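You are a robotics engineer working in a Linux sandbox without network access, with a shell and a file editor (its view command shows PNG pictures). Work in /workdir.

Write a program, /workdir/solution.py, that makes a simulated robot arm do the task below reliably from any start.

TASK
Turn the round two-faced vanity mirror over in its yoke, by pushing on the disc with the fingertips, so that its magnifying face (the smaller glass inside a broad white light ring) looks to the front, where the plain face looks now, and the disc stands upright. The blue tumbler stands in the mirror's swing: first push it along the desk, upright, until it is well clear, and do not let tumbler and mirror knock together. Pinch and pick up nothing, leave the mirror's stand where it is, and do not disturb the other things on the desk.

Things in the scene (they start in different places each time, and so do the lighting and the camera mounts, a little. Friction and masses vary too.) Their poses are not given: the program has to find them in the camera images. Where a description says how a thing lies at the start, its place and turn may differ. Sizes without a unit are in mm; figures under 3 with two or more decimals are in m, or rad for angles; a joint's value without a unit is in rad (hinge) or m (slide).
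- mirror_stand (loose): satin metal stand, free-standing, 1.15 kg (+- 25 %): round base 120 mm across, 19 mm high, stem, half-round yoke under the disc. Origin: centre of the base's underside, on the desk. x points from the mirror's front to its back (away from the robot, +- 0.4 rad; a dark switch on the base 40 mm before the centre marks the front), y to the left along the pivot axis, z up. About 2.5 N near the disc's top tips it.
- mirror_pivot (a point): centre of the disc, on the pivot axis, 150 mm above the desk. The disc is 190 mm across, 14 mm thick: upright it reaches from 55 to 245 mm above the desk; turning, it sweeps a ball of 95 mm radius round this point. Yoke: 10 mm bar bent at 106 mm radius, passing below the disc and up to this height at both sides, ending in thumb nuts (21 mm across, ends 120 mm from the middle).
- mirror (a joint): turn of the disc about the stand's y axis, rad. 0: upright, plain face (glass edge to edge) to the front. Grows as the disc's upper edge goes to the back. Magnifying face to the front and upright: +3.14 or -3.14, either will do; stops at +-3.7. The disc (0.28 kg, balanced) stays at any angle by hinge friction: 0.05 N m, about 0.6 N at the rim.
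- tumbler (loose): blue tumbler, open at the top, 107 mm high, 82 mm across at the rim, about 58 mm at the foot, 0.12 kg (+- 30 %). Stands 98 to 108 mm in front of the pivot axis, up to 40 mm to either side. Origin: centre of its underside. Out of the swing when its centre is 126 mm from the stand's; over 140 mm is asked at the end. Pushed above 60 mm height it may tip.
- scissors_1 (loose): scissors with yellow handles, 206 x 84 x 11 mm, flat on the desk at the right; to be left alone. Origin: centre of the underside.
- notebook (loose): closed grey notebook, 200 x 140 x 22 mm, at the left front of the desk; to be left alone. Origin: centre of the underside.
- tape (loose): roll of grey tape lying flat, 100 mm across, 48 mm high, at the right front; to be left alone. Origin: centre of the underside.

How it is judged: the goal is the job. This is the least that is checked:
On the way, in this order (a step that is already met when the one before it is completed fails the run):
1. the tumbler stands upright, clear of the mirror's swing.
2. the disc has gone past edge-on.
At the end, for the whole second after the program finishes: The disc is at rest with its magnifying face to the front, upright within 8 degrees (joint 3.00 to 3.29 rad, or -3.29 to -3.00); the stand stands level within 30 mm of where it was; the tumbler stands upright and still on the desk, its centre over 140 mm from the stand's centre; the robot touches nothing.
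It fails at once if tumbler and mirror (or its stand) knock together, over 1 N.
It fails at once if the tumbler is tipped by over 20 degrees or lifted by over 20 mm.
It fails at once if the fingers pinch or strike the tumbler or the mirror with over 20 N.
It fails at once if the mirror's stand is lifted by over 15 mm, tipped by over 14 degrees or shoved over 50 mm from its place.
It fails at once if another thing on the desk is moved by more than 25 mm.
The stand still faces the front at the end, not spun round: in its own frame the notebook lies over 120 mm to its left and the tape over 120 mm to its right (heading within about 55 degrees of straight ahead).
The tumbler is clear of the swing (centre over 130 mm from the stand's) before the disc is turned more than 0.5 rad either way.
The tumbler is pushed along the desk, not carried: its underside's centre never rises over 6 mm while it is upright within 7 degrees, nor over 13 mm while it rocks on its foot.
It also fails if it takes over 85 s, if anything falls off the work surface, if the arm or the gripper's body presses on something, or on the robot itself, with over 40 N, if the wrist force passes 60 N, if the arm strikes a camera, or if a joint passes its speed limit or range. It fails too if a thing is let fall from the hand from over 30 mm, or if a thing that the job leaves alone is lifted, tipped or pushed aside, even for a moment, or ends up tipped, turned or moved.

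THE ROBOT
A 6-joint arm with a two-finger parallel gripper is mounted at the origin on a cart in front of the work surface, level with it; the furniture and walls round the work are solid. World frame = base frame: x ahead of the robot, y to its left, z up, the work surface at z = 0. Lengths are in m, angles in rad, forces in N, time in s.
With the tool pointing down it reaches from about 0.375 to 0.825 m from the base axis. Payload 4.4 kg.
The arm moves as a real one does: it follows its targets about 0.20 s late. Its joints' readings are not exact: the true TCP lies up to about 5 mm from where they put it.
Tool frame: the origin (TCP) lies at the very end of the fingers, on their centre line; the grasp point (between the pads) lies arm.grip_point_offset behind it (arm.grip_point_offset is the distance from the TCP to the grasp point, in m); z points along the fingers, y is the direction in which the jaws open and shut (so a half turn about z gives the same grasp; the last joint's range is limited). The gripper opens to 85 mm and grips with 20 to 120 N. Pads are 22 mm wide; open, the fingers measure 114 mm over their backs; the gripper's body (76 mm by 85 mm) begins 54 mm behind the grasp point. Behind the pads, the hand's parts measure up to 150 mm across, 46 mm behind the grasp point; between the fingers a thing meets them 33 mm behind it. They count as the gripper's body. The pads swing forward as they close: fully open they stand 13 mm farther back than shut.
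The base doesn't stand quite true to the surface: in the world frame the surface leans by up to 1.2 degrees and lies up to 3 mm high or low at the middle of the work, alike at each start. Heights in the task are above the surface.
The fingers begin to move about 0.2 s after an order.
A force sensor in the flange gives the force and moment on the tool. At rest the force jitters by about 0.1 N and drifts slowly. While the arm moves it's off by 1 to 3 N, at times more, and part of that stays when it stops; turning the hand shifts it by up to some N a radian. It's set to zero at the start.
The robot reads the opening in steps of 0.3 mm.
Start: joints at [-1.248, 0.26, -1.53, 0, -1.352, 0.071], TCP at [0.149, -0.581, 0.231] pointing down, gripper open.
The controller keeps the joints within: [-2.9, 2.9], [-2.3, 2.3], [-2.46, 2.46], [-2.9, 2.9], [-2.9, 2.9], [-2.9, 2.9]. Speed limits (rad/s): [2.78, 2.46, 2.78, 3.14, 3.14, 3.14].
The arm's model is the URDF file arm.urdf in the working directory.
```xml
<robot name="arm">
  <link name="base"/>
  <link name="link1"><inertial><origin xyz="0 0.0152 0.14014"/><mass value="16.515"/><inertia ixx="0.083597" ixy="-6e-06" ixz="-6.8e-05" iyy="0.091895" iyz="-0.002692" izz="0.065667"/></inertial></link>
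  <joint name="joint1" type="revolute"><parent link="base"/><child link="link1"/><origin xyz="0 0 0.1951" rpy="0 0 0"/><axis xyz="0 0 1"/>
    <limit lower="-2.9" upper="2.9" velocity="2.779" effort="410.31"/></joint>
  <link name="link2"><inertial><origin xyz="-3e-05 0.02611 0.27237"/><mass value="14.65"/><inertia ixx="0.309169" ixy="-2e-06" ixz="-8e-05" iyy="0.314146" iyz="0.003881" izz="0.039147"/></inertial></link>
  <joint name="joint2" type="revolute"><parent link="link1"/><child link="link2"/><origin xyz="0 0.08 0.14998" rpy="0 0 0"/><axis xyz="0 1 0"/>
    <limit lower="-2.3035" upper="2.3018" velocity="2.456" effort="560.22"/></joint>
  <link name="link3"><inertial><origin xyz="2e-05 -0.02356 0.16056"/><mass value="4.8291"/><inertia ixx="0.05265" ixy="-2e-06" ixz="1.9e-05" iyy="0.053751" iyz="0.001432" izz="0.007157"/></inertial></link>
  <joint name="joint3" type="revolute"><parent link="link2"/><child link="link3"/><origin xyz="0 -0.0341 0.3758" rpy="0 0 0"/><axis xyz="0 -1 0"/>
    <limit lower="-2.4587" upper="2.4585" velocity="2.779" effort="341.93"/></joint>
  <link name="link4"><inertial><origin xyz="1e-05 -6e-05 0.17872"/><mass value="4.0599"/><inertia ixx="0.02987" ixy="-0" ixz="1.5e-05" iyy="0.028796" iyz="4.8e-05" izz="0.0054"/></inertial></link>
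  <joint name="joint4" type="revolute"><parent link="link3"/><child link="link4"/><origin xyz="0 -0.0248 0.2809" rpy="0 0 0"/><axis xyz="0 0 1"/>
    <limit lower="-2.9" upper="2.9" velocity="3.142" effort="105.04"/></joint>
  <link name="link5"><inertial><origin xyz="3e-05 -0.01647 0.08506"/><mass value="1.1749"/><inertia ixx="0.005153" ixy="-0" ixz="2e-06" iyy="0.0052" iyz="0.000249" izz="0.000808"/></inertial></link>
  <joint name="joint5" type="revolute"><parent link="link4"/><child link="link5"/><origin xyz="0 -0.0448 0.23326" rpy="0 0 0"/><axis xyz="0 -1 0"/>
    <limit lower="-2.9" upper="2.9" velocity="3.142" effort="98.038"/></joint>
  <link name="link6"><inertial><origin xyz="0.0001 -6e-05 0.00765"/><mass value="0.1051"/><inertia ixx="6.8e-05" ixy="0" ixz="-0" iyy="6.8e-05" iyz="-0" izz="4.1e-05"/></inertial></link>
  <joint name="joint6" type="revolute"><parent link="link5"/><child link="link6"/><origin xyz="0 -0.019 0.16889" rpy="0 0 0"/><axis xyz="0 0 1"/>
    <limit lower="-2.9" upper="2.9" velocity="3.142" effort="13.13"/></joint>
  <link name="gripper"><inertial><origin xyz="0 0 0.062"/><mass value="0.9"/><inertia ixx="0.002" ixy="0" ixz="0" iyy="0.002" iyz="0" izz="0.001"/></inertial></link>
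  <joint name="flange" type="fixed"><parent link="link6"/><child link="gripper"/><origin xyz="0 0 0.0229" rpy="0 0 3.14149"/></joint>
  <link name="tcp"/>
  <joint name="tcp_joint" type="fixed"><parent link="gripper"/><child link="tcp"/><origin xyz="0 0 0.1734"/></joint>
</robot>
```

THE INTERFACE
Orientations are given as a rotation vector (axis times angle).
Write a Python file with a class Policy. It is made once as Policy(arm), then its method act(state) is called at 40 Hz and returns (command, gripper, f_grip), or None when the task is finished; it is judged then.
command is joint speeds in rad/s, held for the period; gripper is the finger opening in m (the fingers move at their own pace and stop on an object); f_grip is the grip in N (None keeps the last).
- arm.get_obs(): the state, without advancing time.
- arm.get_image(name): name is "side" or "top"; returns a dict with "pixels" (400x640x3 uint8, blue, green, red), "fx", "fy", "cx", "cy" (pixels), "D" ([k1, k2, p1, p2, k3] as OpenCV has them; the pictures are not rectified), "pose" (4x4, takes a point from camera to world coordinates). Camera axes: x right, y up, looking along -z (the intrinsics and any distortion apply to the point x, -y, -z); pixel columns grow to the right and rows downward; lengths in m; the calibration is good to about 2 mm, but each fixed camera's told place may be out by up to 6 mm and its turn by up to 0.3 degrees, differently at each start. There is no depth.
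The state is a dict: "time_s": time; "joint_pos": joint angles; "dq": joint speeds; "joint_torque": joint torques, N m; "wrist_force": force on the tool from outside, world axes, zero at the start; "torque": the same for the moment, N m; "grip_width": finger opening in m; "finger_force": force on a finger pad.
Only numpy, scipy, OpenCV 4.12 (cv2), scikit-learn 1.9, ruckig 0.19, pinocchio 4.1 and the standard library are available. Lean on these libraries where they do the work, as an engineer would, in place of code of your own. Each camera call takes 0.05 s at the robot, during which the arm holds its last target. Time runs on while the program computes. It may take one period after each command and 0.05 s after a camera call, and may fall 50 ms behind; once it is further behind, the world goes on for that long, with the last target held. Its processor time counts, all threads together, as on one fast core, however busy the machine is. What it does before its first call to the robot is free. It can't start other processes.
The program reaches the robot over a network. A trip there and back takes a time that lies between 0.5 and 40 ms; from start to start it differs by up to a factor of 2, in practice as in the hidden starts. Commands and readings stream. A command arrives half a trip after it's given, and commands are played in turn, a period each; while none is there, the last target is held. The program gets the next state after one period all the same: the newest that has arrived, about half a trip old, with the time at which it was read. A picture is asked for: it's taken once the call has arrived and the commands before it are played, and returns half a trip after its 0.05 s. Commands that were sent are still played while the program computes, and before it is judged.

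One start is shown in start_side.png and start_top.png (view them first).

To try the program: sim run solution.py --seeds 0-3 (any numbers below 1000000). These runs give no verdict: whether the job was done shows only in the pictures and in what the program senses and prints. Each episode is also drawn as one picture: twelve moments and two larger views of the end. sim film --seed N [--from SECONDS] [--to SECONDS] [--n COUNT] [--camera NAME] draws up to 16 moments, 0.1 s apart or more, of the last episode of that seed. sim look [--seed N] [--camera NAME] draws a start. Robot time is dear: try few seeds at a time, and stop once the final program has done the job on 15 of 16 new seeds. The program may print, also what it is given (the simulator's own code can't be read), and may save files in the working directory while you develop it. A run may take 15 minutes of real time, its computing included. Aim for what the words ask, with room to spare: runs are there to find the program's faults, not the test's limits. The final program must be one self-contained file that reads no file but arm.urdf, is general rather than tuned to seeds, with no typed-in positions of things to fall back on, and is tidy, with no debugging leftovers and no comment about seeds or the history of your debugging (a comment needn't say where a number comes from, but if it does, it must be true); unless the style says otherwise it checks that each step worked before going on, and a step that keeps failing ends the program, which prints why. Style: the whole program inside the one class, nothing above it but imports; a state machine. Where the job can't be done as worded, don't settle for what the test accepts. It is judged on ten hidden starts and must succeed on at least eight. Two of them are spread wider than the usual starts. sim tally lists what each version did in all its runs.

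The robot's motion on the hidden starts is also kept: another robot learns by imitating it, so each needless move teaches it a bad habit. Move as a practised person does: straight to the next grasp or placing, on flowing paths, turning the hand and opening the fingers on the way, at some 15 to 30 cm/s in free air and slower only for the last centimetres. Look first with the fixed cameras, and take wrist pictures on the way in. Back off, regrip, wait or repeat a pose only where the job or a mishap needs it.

View /workdir/start_side.png

View /workdir/start_top.png

```bash
cd /workdir; ls -la; sim --help; cat arm.urdf | head -50; nproc; python -V
```

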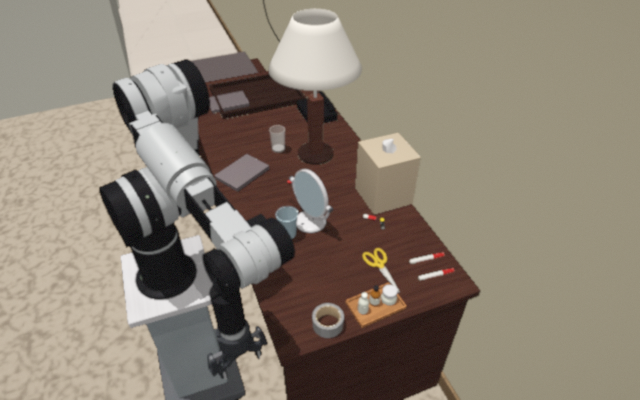

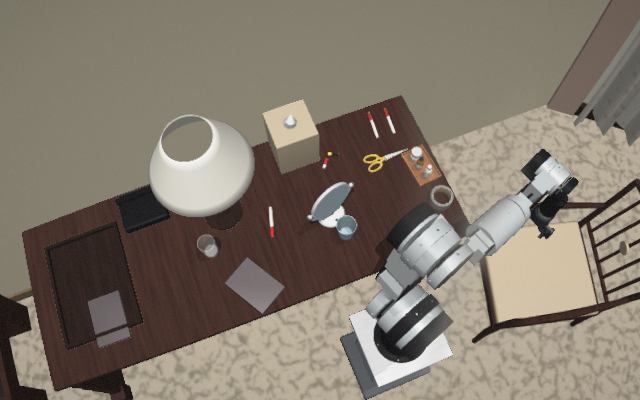

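```text
total 720
drwxr-xr-x  3 agent agent   4096 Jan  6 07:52 .
drwxr-xr-x 23 root  root    4096 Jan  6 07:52 ..
-rw-r--r--  1 agent agent   3039 Jan  1  1970 arm.urdf
drwxr-xr-x  2 agent agent   4096 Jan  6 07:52 pics
-rw-r--r--  1 agent agent 342021 Jan  1  1970 start_side.png
-rw-r--r--  1 agent agent 375878 Jan  1  1970 start_top.png
usage: sim [-h] {run,look,film,tally} ...

positional arguments:
  {run,look,film,tally}

options:
  -h, --help            show this help message and exit
<robot name="arm">
  <link name="base"/>
  <link name="link1"><inertial><origin xyz="0 0.0152 0.14014"/><mass value="16.515"/><inertia ixx="0.083597" ixy="-6e-06" ixz="-6.8e-05" iyy="0.091895" iyz="-0.002692" izz="0.065667"/></inertial></link>
  <joint name="joint1" type="revolute"><parent link="base"/><child link="link1"/><origin xyz="0 0 0.1951" rpy="0 0 0"/><axis xyz="0 0 1"/>
    <limit lower="-2.9" upper="2.9" velocity="2.779" effort="410.31"/></joint>
  <link name="link2"><inertial><origin xyz="-3e-05 0.02611 0.27237"/><mass value="14.65"/><inertia ixx="0.309169" ixy="-2e-06" ixz="-8e-05" iyy="0.314146" iyz="0.003881" izz="0.039147"/></inertial></link>
  <joint name="joint2" type="revolute"><parent link="link1"/><child link="link2"/><origin xyz="0 0.08 0.14998" rpy="0 0 0"/><axis xyz="0 1 0"/>
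    <limit lower="-2.3035" upper="2.3018" velocity="2.456" effort="560.22"/></joint>
  <link name="link3"><inertial><origin xyz="2e-05 -0.02356 0.16056"/><mass value="4.8291"/><inertia ixx="0.05265" ixy="-2e-06" ixz="1.9e-05" iyy="0.053751" iyz="0.001432" izz="0.007157"/></inertial></link>
  <joint name="joint3" type="revolute"><parent link="link2"/><child link="link3"/><origin xyz="0 -0.0341 0.3758" rpy="0 0 0"/><axis xyz="0 -1 0"/>
    <limit lower="-2.4587" upper="2.4585" velocity="2.779" effort="341.93"/></joint>
  <link name="link4"><inertial><origin xyz="1e-05 -6e-05 0.17872"/><mass value="4.0599"/><inertia ixx="0.02987" ixy="-0" ixz="1.5e-05" iyy="0.028796" iyz="4.8e-05" izz="0.0054"/></inertial></link>
  <joint name="joint4" type="revolute"><parent link="link3"/><child link="link4"/><origin xyz="0 -0.0248 0.2809" rpy="0 0 0"/><axis xyz="0 0 1"/>
    <limit lower="-2.9" upper="2.9" velocity="3.142" effort="105.04"/></joint>
  <link name="link5"><inertial><origin xyz="3e-05 -0.01647 0.08506"/><mass value="1.1749"/><inertia ixx="0.005153" ixy="-0" ixz="2e-06" iyy="0.0052" iyz="0.000249" izz="0.000808"/></inertial></link>
  <joint name="joint5" type="revolute"><parent link="link4"/><child link="link5"/><origin xyz="0 -0.0448 0.23326" rpy="0 0 0"/><axis xyz="0 -1 0"/>
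    <limit lower="-2.9" upper="2.9" velocity="3.142" effort="98.038"/></joint>
  <link name="link6"><inertial><origin xyz="0.0001 -6e-05 0.00765"/><mass value="0.1051"/><inertia ixx="6.8e-05" ixy="0" ixz="-0" iyy="6.8e-05" iyz="-0" izz="4.1e-05"/></inertial></link>
  <joint name="joint6" type="revolute"><parent link="link5"/><child link="link6"/><origin xyz="0 -0.019 0.16889" rpy="0 0 0"/><axis xyz="0 0 1"/>
    <limit lower="-2.9" upper="2.9" velocity="3.142" effort="13.13"/></joint>
  <link name="gripper"><inertial><origin xyz="0 0 0.062"/><mass value="0.9"/><inertia ixx="0.002" ixy="0" ixz="0" iyy="0.002" iyz="0" izz="0.001"/></inertial></link>
  <joint name="flange" type="fixed"><parent link="link6"/><child link="gripper"/><origin xyz="0 0 0.0229" rpy="0 0 3.14149"/></joint>
  <link name="tcp"/>
  <joint name="tcp_joint" type="fixed"><parent link="gripper"/><child link="tcp"/><origin xyz="0 0 0.1734"/></joint>
</robot>4
Python 3.13.15
```

```bash
cd /workdir; for c in run look film tally; do sim $c --help; done; ls pics; sim tally; python -c "import matplotlib; print('mpl')"; pip list 2>/dev/null
```

```text
usage: sim run [-h] [--seeds SEEDS] [--film] program

positional arguments:
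  program

options:
  -h, --help     show this help message and exit
  --seeds SEEDS
  --film
usage: sim look [-h] [--seed SEED] [--camera CAMERA]

options:
  -h, --help       show this help message and exit
  --seed SEED
  --camera CAMERA
usage: sim film [-h] [--seed SEED] [--from START] [--to STOP] [--n N]
                [--camera CAMERA]

options:
  -h, --help       show this help message and exit
  --seed SEED
  --from START
  --to STOP
  --n N
  --camera CAMERA
usage: sim tally [-h] [program]

positional arguments:
  program

options:
  -h, --help  show this help message and exit
no runs yet
Traceback (most recent call last):
  File "<string>", line 1, in <module>
    import matplotlib; print('mpl')
    ^^^^^^^^^^^^^^^^^
ModuleNotFoundError: No module named 'matplotlib'
```

```bash
cd /workdir; mkdir -p data; cat > cap.py <<'E'
import numpy as np, pickle, time, os, glob
class Policy:
    def __init__(s, arm):
        s.arm=arm
    def act(s, st):
        d={'st':st,'off':s.arm.grip_point_offset}
        for n in ('side','top'):
            d[n]=[s.arm.get_image(n) for _ in range(2)]
        k=len(glob.glob('/workdir/data/cap*.pkl'))
        pickle.dump(d,open('/workdir/data/cap%02d_%d.pkl'%(k,os.getpid()),'wb'))
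        print(k,os.getpid(),[a for a in dir(s.arm) if a[0]!='_'],st, s.arm.grip_point_offset)
        for n in ('side','top'):
            print({k:v for k,v in d[n][0].items() if k!='pixels'})
        return None
E
time sim run cap.py --seeds 0-1; ls data pics
```

```text
seed 0: ran (1.52 s)
  peaks (forces smoothed over 0.04 s; joint_speed as a share of its limit): {'wrist_N': 0.03, 'joint_speed': 0.0}
  printed:
    0 943 ['MotionError', 'get_image', 'get_obs', 'grip_point_offset'] {'time_s': 0.0, 'joint_pos': array([-1.24779960e+00,  2.60502410e-01, -1.53044147e+00,  7.95229473e-05,
           -1.35170140e+00,  7.12890557e-02]), 'dq': array([ 1.81993847e-03, -1.04621520e-03, -3.62040149e-03, -1.44380778e-03,
           -2.73701843e-03, -9.70581911e-05]), 'joint_torque': array([-4.30549804e-01, -5.62048086e+01,  3.60942642e+01, -1.33562883e+00,
            1.95588355e-02,  5.04008689e-03]), 'wrist_force': array([0., 0., 0.]), 'torque': array([-4.93706146e-05, -6.94660320e-04,  4.20207252e-04]), 'finger_force': 0.0, 'grip_width': 0.08539999999999999} 0.0187
    {'fx': 473.82785285746957, 'fy': 473.82785285746957, 'cx': 320.1864440979471, 'cy': 199.28619567913393, 'D': array([-0.07982778,  0.        ,  0.        ,  0.        ,  0.        ]), 'pose': array([[ 0.92186026,  0.27093451, -0.27707068,  0.10734383],
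           [-0.387195  ,  0.61458254, -0.68729057, -1.17988208],
           [-0.01592793,  0.74086624,  0.67146371,  1.30637657],
           [ 0.        ,  0.        ,  0.        ,  1.        ]])}
    {'fx': 547.3677231434514, 'fy': 547.3677231434514, 'cx': 328.74139143829905, 'cy': 193.8034921363638, 'D': array([-0.19202652,  0.        ,  0.        ,  0.        ,  0.        ]), 'pose': array([[-0.37574285,  0.84908016, -0.37132222, -0.20153411],
           [-0.92671319, -0.34619028,  0.14613335,  0.38749068],
           [-0.00446922,  0.39901776,  0.9169323 ,  2.13823079],
           [ 0.        ,  0.        ,  0.        ,  1.        ]])}
seed 1: ran (1.51 s)
  peaks (forces smoothed over 0.04 s; joint_speed as a share of its limit): {'wrist_N': 0.03, 'joint_speed': 0.0}
  printed:
    1 942 ['MotionError', 'get_image', 'get_obs', 'grip_point_offset'] {'time_s': 0.0, 'joint_pos': array([-1.24779456e+00,  2.60507025e-01, -1.53044850e+00,  7.45101509e-05,
           -1.35169997e+00,  7.13023762e-02]), 'dq': array([-0.0006115 ,  0.00066778, -0.00310182, -0.00012679,  0.00402891,
            0.00297086]), 'joint_torque': array([-4.27854140e-01, -5.62211092e+01,  3.61004166e+01, -1.33378276e+00,
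            3.32953388e-02,  1.16437262e-02]), 'wrist_force': array([0., 0., 0.]), 'torque': array([0.00805151, 0.00536736, 0.0030339 ]), 'finger_force': 0.0, 'grip_width': 0.08539999999999999} 0.0187
    {'fx': 473.82785285746957, 'fy': 473.82785285746957, 'cx': 320.1864440979471, 'cy': 199.28619567913393, 'D': array([-0.07982778,  0.        ,  0.        ,  0.        ,  0.        ]), 'pose': array([[ 0.92755603,  0.26121901, -0.2672161 ,  0.12480958],
           [-0.37364467,  0.63793789, -0.67336833, -1.17502201],
           [-0.00542933,  0.72443073,  0.68932623,  1.3296948 ],
           [ 0.        ,  0.        ,  0.        ,  1.        ]])}
    {'fx': 547.3677231434514, 'fy': 547.3677231434514, 'cx': 328.74139143829905, 'cy': 193.8034921363638, 'D': array([-0.19202652,  0.        ,  0.        ,  0.        ,  0.        ]), 'pose': array([[-0.41833337,  0.8346017 , -0.35838135, -0.20173526],
           [-0.90812734, -0.39187096,  0.14745131,  0.37682562],
           [-0.01737613,  0.3871397 ,  0.92185732,  2.13368559],
           [ 0.        ,  0.        ,  0.        ,  1.        ]])}
2 run
data:
cap00_943.pkl
cap01_942.pkl

pics:

real	0m6.065s
user	0m0.021s
sys	0m0.008s
```

```bash
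cd /workdir; sed -i '/print/d; /for n in (.side.,.top.):$/{n;}' cap.py; cat > cap.py <<'E'
import numpy as np, pickle, time, os, glob
class Policy:
    def __init__(s, arm):
        s.arm=arm
    def act(s, st):
        d={'st':st}
        for n in ('side','top'):
            d[n]=[s.arm.get_image(n) for _ in range(2)]
        k=len(glob.glob('/workdir/data/cap*.pkl'))
        f='/workdir/data/cap%02d_%d.pkl'%(k,os.getpid())
        pickle.dump(d,open(f,'wb'))
        print(f)
        return None
E
sim run cap.py --seeds 2-13 | grep -v peaks | grep -v printed; sim look --seed 0; ls pics
```

```text
seed 2: ran (1.51 s)
    /workdir/data/cap03_985.pkl
seed 3: ran (1.52 s)
    /workdir/data/cap02_986.pkl
seed 4: ran (1.51 s)
    /workdir/data/cap05_988.pkl
seed 5: ran (1.51 s)
    /workdir/data/cap04_989.pkl
seed 6: ran (1.52 s)
    /workdir/data/cap06_1018.pkl
seed 7: ran (1.51 s)
    /workdir/data/cap07_1021.pkl
seed 8: ran (1.52 s)
    /workdir/data/cap08_1024.pkl
seed 9: ran (1.52 s)
    /workdir/data/cap09_1027.pkl
seed 10: ran (1.51 s)
    /workdir/data/cap10_1050.pkl
seed 11: ran (1.52 s)
    /workdir/data/cap11_1053.pkl
seed 12: ran (1.52 s)
    /workdir/data/cap12_1056.pkl
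seed 13: ran (1.52 s)
    /workdir/data/cap13_1059.pkl
12 run
picture: /workdir/pics/look_1.png
look_1.png
```

```bash
cd /workdir/data; mv cap00_943.pkl s0.pkl; mv cap01_942.pkl s1.pkl; mv cap03_985.pkl s2.pkl; mv cap02_986.pkl s3.pkl; mv cap05_988.pkl s4.pkl; mv cap04_989.pkl s5.pkl; for i in 6 7 8 9; do mv cap0${i}_* s$i.pkl; done; for i in 10 11 12 13; do mv cap${i}_* s$i.pkl; done; cd ..
cat > util.py <<'E'
import numpy as np, cv2, pickle
def load(i): return pickle.load(open(f'/workdir/data/s{i}.pkl','rb'))
def proj(im,P):
    T=im['pose']; p=(np.atleast_2d(P)-T[:3,3])@T[:3,:3]
    x=p[:,0]/-p[:,2]; y=-p[:,1]/-p[:,2]; r=1+im['D'][0]*(x*x+y*y)
    return np.c_[im['fx']*x*r+im['cx'],im['fy']*y*r+im['cy']]
def back(im,uv,z):
    K=np.array([[im['fx'],0,im['cx']],[0,im['fy'],im['cy']],[0,0,1]])
    n=cv2.undistortPoints(np.array(uv,float).reshape(-1,1,2),K,im['D']).reshape(-1,2)
    d=np.c_[n[:,0],-n[:,1],-np.ones(len(n))]@im['pose'][:3,:3].T; o=im['pose'][:3,3]
    return o+d*((z-o[2])/d[:,2])[:,None]
E
python - <<'E'
from util import *
d=load(0)
print(back(d['top'][0],[[332,215],[346,232],[200,200],[292,150]],0))
for n in ('side','top'):
    t=[]
    for i in range(12):
        im=load(i)[n][0]; u,v=proj(im,[0.58,0,0.1])[0].astype(int)
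        t.append(cv2.resize(im['pixels'][v-65:v+65,u-65:u+65],None,fx=3.5,fy=3.5,interpolation=cv2.INTER_CUBIC))
    cv2.imwrite(f'pics/m_{n}.png',np.vstack([np.hstack(t[i:i+4]) for i in (0,4,8)]))
E
```

View /workdir/pics/m_side.png

View /workdir/pics/m_top.png

View /workdir/pics/look_1.png

```text
[[0.56943371 0.07047188 0.        ]
 [0.47763166 0.045354   0.        ]
 [0.84605497 0.56913285 0.        ]
 [0.92165586 0.1178403  0.        ]]
```

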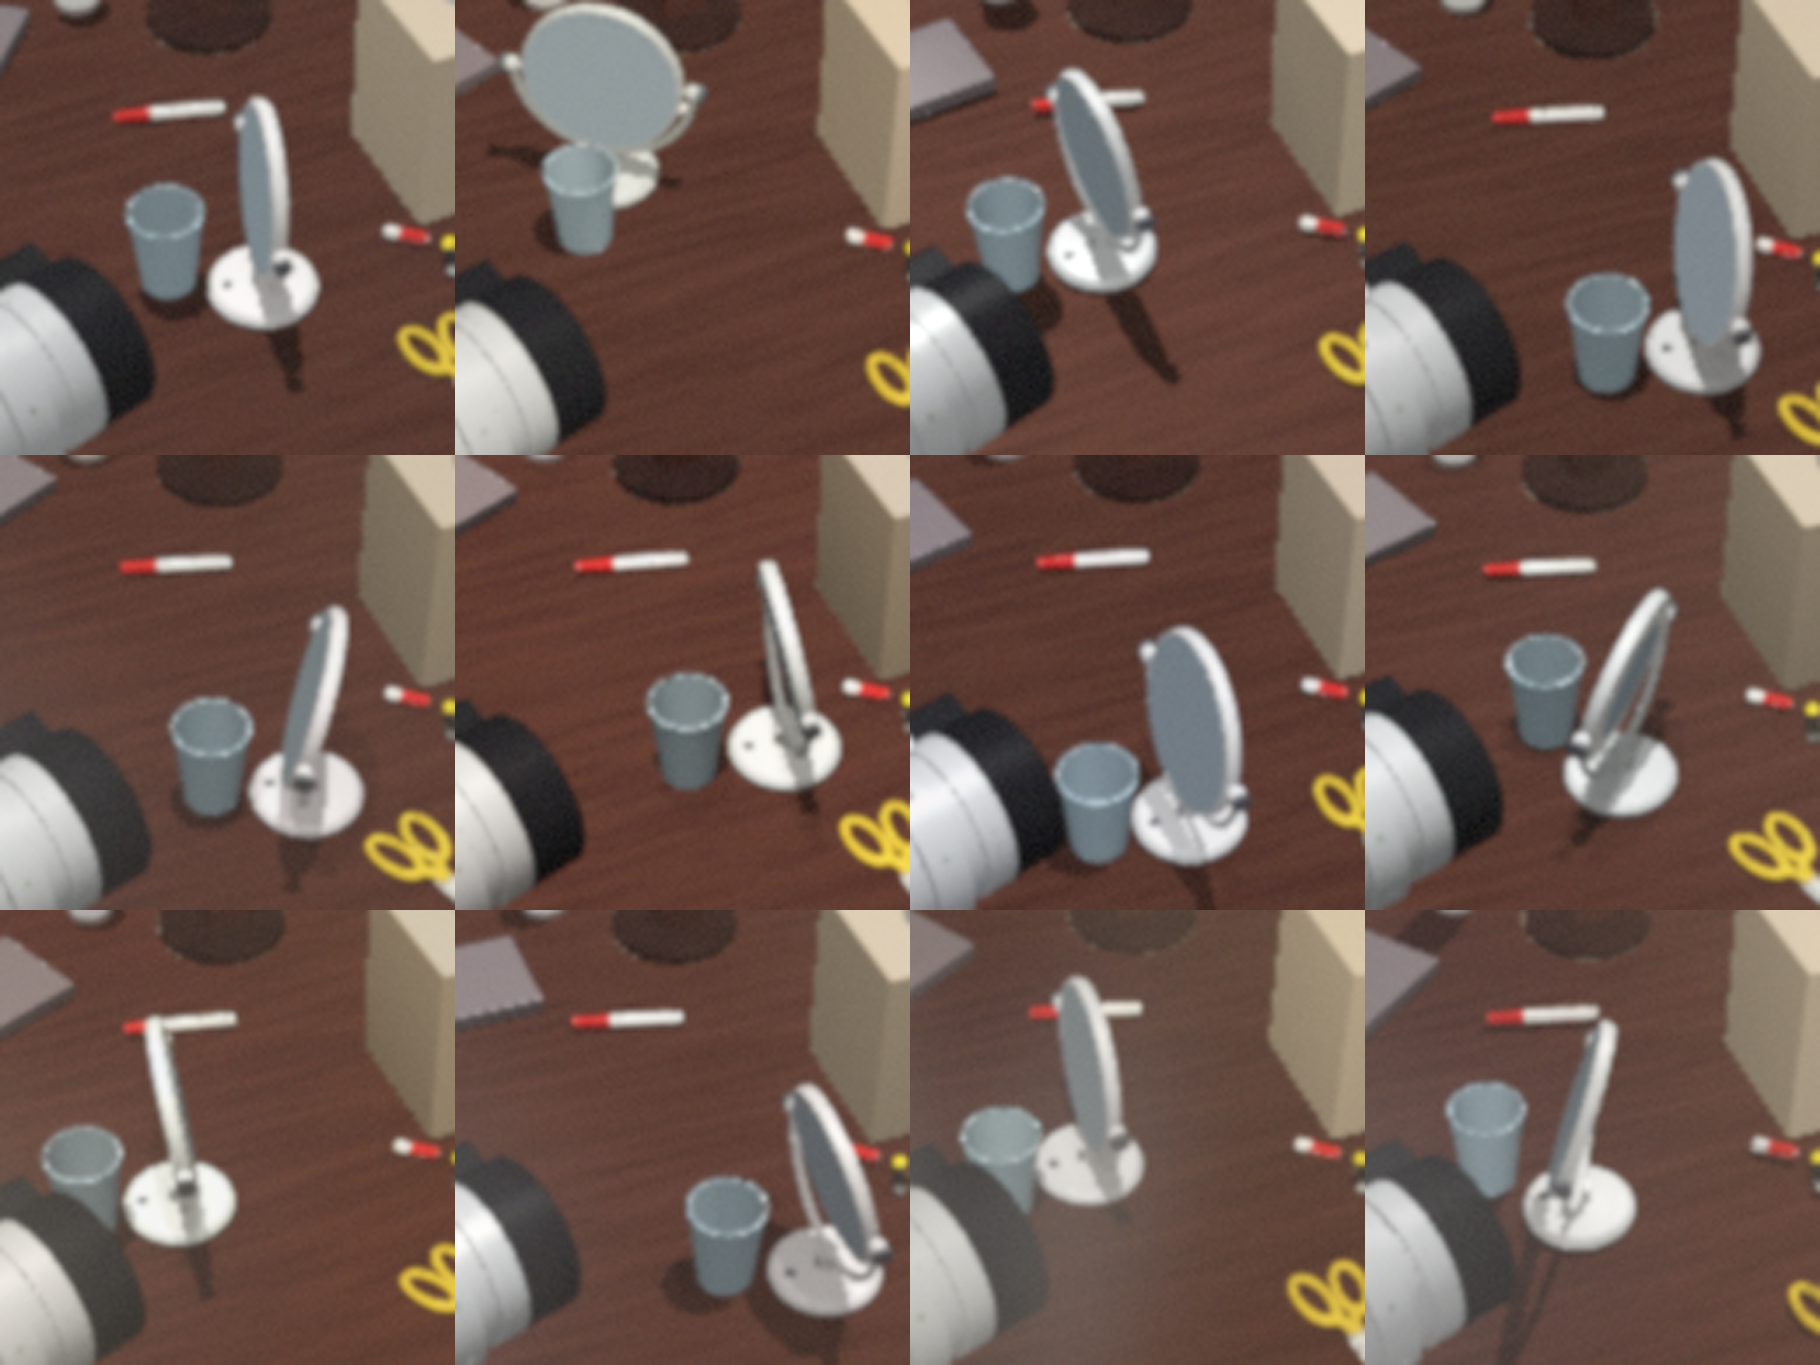

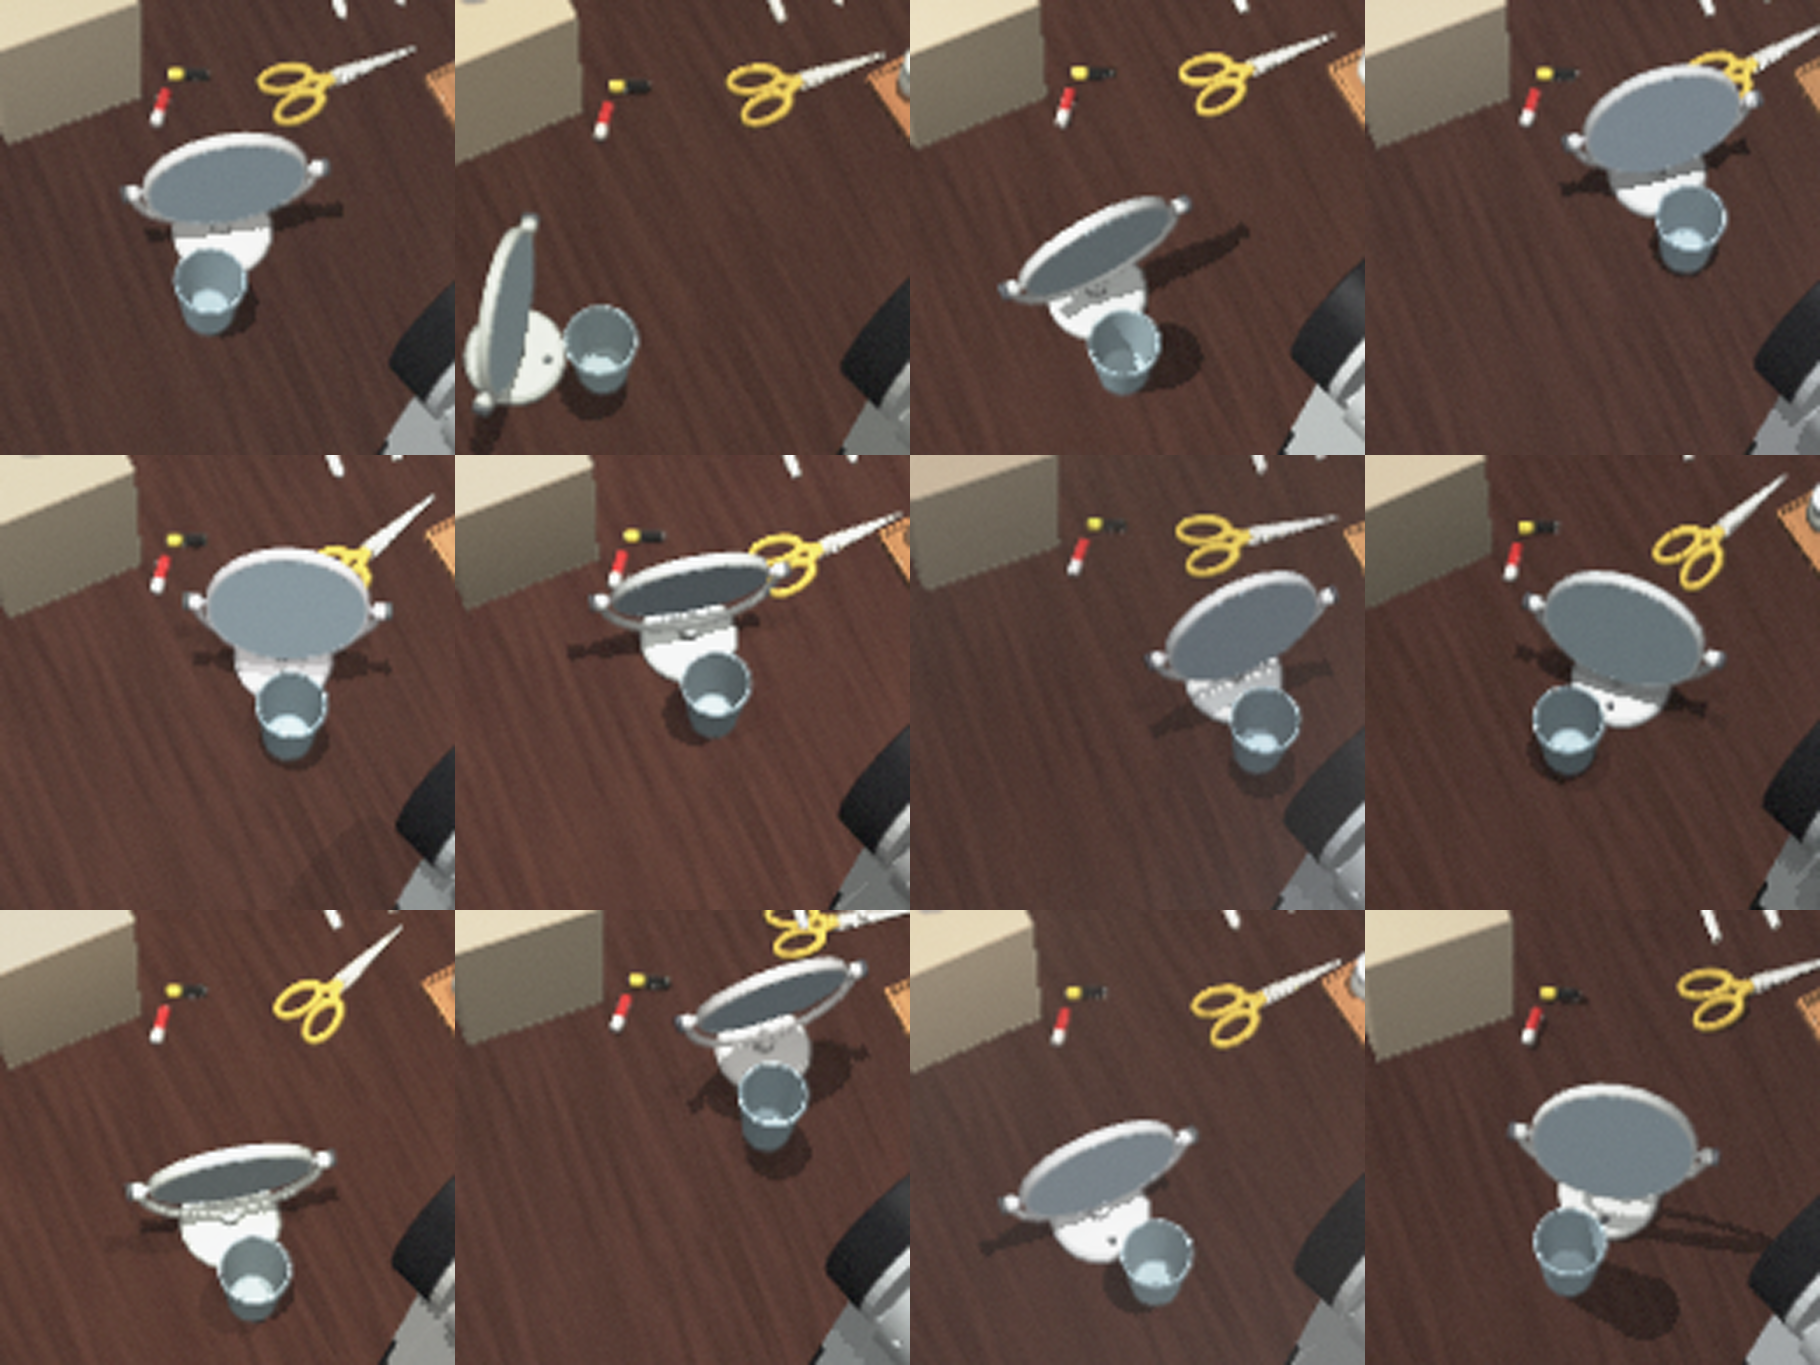

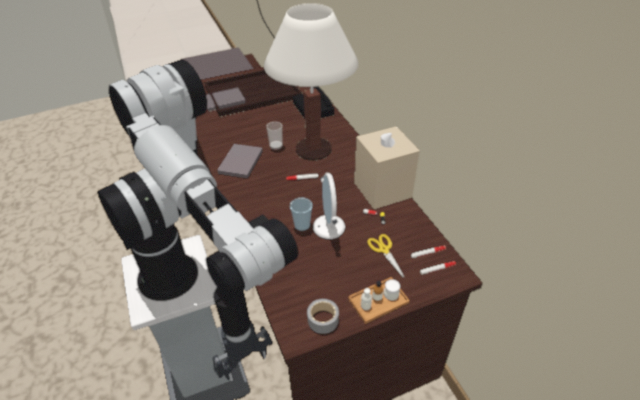

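```bash
cd /workdir; cat >> util.py <<'E'
def ortho(im,z=0,res=0.002,x0=0.15,x1=1.05,y0=-0.6,y1=0.7):
    xs=np.arange(x1,x0,-res); ys=np.arange(y1,y0,-res)
    X,Y=np.meshgrid(xs,ys,indexing='ij')
    uv=proj(im,np.c_[X.ravel(),Y.ravel(),np.full(X.size,z)]).astype(np.float32).reshape(*X.shape,2)
    return cv2.remap(im['pixels'],uv[...,0],uv[...,1],cv2.INTER_CUBIC)
E
python - <<'E'
from util import *
rows=[]
for i in (0,1,8):
    d=load(i); r=[]
    for n in ('top','side'):
        o=ortho(d[n][0]).copy()
        for x in np.arange(0.2,1.05,0.1): 
            v=int(round((1.05-x)/.002)); o[v,::4]=(0,255,0); cv2.putText(o,'%.1f'%x,(0,v),0,.4,(0,255,255))
        for y in np.arange(-.5,.7,0.1): 
            u=int(round((.7-y)/.002)); o[::4,u]=(0,255,0); cv2.putText(o,'%.1f'%y,(u,12),0,.4,(0,255,255))
        r.append(o)
    rows.append(np.hstack(r))
cv2.imwrite('pics/o.png',np.vstack(rows))
d=load(0)
a=cv2.resize(d['side'][0]['pixels'][280:400,180:300],None,fx=6,fy=6,interpolation=cv2.INTER_CUBIC)
b=cv2.resize(d['top'][0]['pixels'][135:255,490:610],None,fx=6,fy=6,interpolation=cv2.INTER_CUBIC)
cv2.imwrite('pics/g.png',(255*(np.hstack([a,b])/255)**.6).astype(np.uint8))
# shift of static patches between seeds
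for n in ('top','side'):
  for box in ((0.72,0.9,-0.38,-0.2),(0.68,0.82,-0.1,0.05),(0.45,0.65,-0.45,-0.3)):
    S=[]
    g=lambda i:cv2.cvtColor(ortho(load(i)[n][0],0,0.001,*box),cv2.COLOR_BGR2GRAY).astype(np.float32)
    ref=g(0)[25:-25,25:-25]
    for i in range(14):
        r=cv2.matchTemplate(g(i),ref,cv2.TM_CCOEFF_NORMED); _,m,_,l=cv2.minMaxLoc(r); S.append((25-l[1],25-l[0]))
    S=np.array(S,float); S-=np.median(S,0); print(n,S.T.round(), S.std(0).round(1),sep='\n')
E
```

View /workdir/pics/o.png

View /workdir/pics/g.png

```text
top
[[  4. -18.   8.  -2.   0.  -2.  -2.  24.   8.  30.  -2.  -8.   2.  -0.]
 [ -2.  13.   3.  -7.   0.   0.  -1.   2.  -3.  -2.   8.   1.   3.   0.]]
[11.6  4.7]
top
[[ -2. -14.   0.   0.   4. -28.  -0.  14. -10.   2. -10. -14.  22.  22.]
 [  0.  13.   6.  -6. -25. -14.   1. -25.   0.   5.   8.   2. -23. -25.]]
[13.4 13.2]
top
[[  2.  -8.   8.   0. -12.  -5.   6.  11.  -1.  27.  -5. -10.   0.  12.]
 [ -4.  12.   2. -10.   0.  -2.  -6.   0.  -4.  -0.   6.   0.   2.  -0.]]
[10.  5.]
side
[[ -4.  -6.   6.   0.   4.   2.  -0.   4.  14. -12.  -2.   8.  -4. -14.]
 [ -2. -10.   8. -10.  -6.   2.   2.   0. -16.   4.   6.   2.  -0.  -4.]]
[7.4 6.5]
side
[[ -4.   4.  10. -10.  -0.   4.  12.  -2.   2.  -4.   0.   4.  -6.  -2.]
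 [ -4. -14.   9.  21.  -7.   6.   0.   0. -17.   0.   6.   3.  -2.  -5.]]
[5.8 9.2]
side
[[ -2.   2.  10.   4.  -2.  -0.   8.   0.   2.  -2.  -2.   6.  -4.  -0.]
 [  0.  -7.   3.  -6.   0.   3.   1.   5. -10.   7.   6.  -7.  -1.   0.]]
[4.2 5.1]
```

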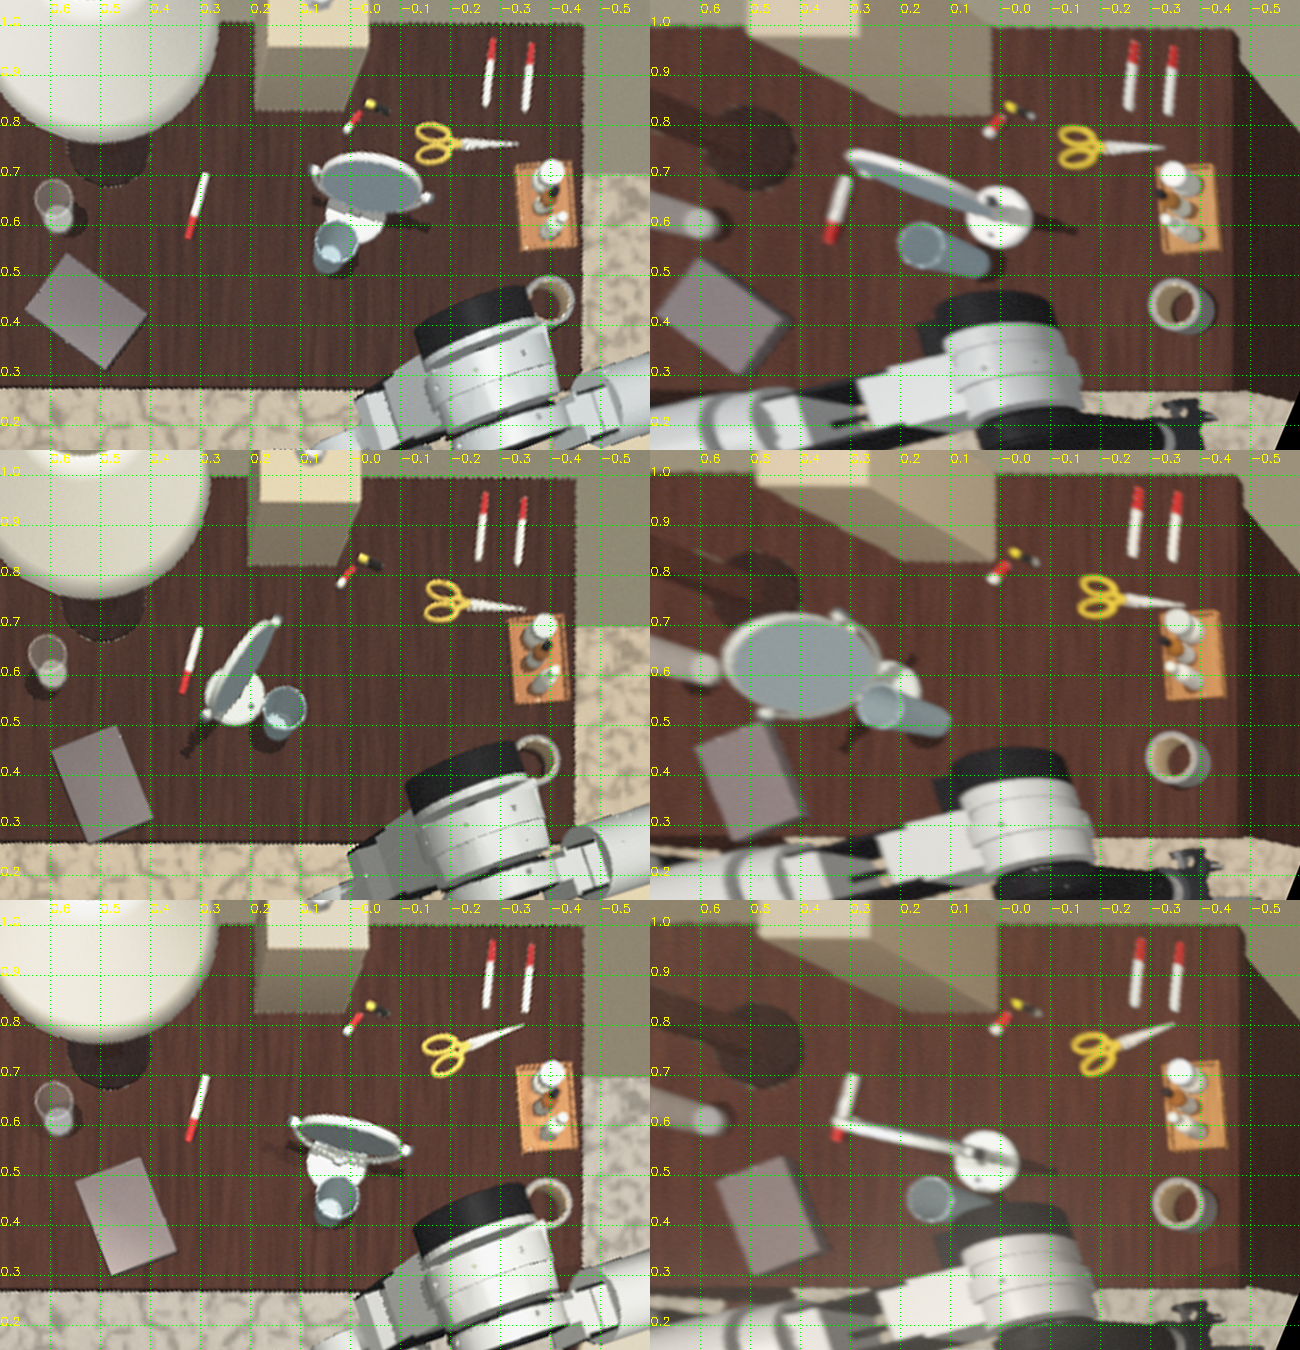

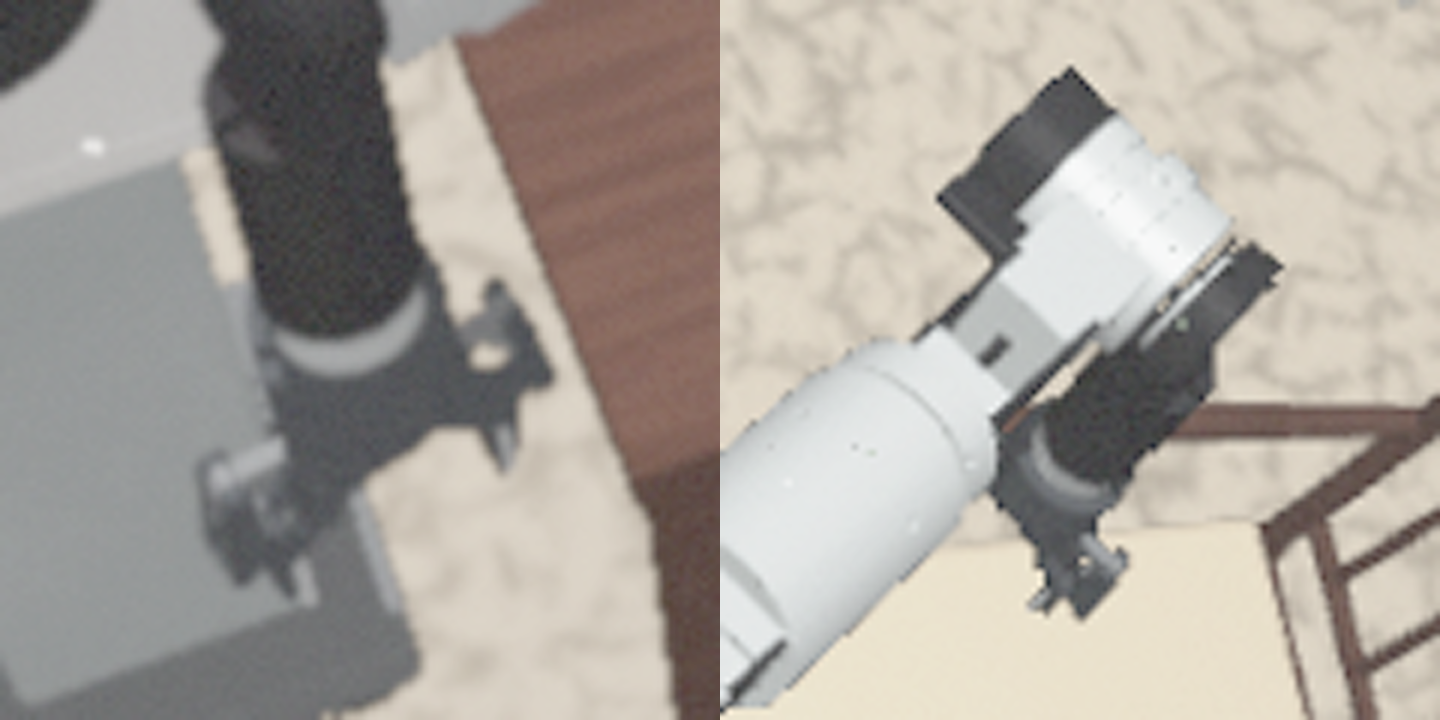

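```bash
cd /workdir; python - <<'E'
from util import *
t=[]
for i in (0,5,8,10,11,13):
    d=load(i); r=[]
    for n in ('top','side'):
        p=d[n][0]['pixels']; f=cv2.GaussianBlur(p.astype(np.float32),(0,0),1.0); b,g,rr=cv2.split(f)
        wood=((rr-g>0.12*rr)&(rr-g>1.5*(g-b))&(g<110)&(rr<2.1*g)).astype(np.float32)
        bg=cv2.blur(f*wood[...,None],(61,61))/(cv2.blur(wood,(61,61))[...,None]+1e-6)
        fg=np.clip((p[...,0]-bg[...,0])/30,0,1)
        u,v=proj(d[n][0],[0.55,0.05,0.0])[0].astype(int)
        c=lambda a:a[v-120:v+100,u-150:u+150]
        r+=[c(p),cv2.cvtColor(c(wood*255).astype(np.uint8),cv2.COLOR_GRAY2BGR),cv2.cvtColor(c(fg*255).astype(np.uint8),cv2.COLOR_GRAY2BGR)]
        print(i,n,bg[v,u].round(),(p.astype(float)-d[n][1]['pixels']).std().round(1))
    t.append(np.hstack(r))
cv2.imwrite('pics/w.png',np.vstack(t))
# lamp shade triangulation (rough)
d=load(0)
for z in (0.4,0.45,0.5,0.55,0.6,0.65,0.7):
    print(z,back(d['top'][0],[[187,139],[150,168],[254,168]],z)[:,:2].round(3).tolist(),back(d['side'][0],[[310,12],[265,63],[357,59]],z)[:,:2].round(3).tolist())
E
```

View /workdir/pics/w.png

```text
0 top [50. 56. 79.] 1.8
0 side [51. 58. 85.] 1.6
5 top [55. 62. 92.] 1.9
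5 side [50. 61. 97.] 1.8
8 top [53. 62. 91.] 1.8
8 side [ 61.  71. 101.] 1.5
10 top [58. 64. 84.] 1.7
10 side [ 74.  82. 103.] 1.4
11 top [47. 53. 74.] 1.9
11 side [68. 74. 98.] 1.4
13 top [55. 61. 82.] 1.7
13 side [51. 59. 90.] 1.6
0.4 [[0.904, 0.511], [0.841, 0.672], [0.695, 0.319]] [[0.992, 1.1], [0.6, 0.635], [0.97, 0.506]]
0.45 [[0.872, 0.508], [0.811, 0.664], [0.669, 0.321]] [[0.943, 0.974], [0.573, 0.535], [0.923, 0.413]]
0.5 [[0.84, 0.504], [0.781, 0.655], [0.644, 0.323]] [[0.894, 0.848], [0.546, 0.435], [0.875, 0.32]]
0.55 [[0.808, 0.501], [0.751, 0.647], [0.618, 0.325]] [[0.846, 0.722], [0.519, 0.335], [0.828, 0.227]]
0.6 [[0.776, 0.497], [0.721, 0.639], [0.592, 0.327]] [[0.797, 0.597], [0.492, 0.235], [0.78, 0.134]]
0.65 [[0.745, 0.494], [0.691, 0.631], [0.566, 0.329]] [[0.748, 0.471], [0.464, 0.135], [0.732, 0.041]]
0.7 [[0.713, 0.49], [0.661, 0.623], [0.541, 0.331]] [[0.699, 0.345], [0.437, 0.035], [0.685, -0.052]]
```

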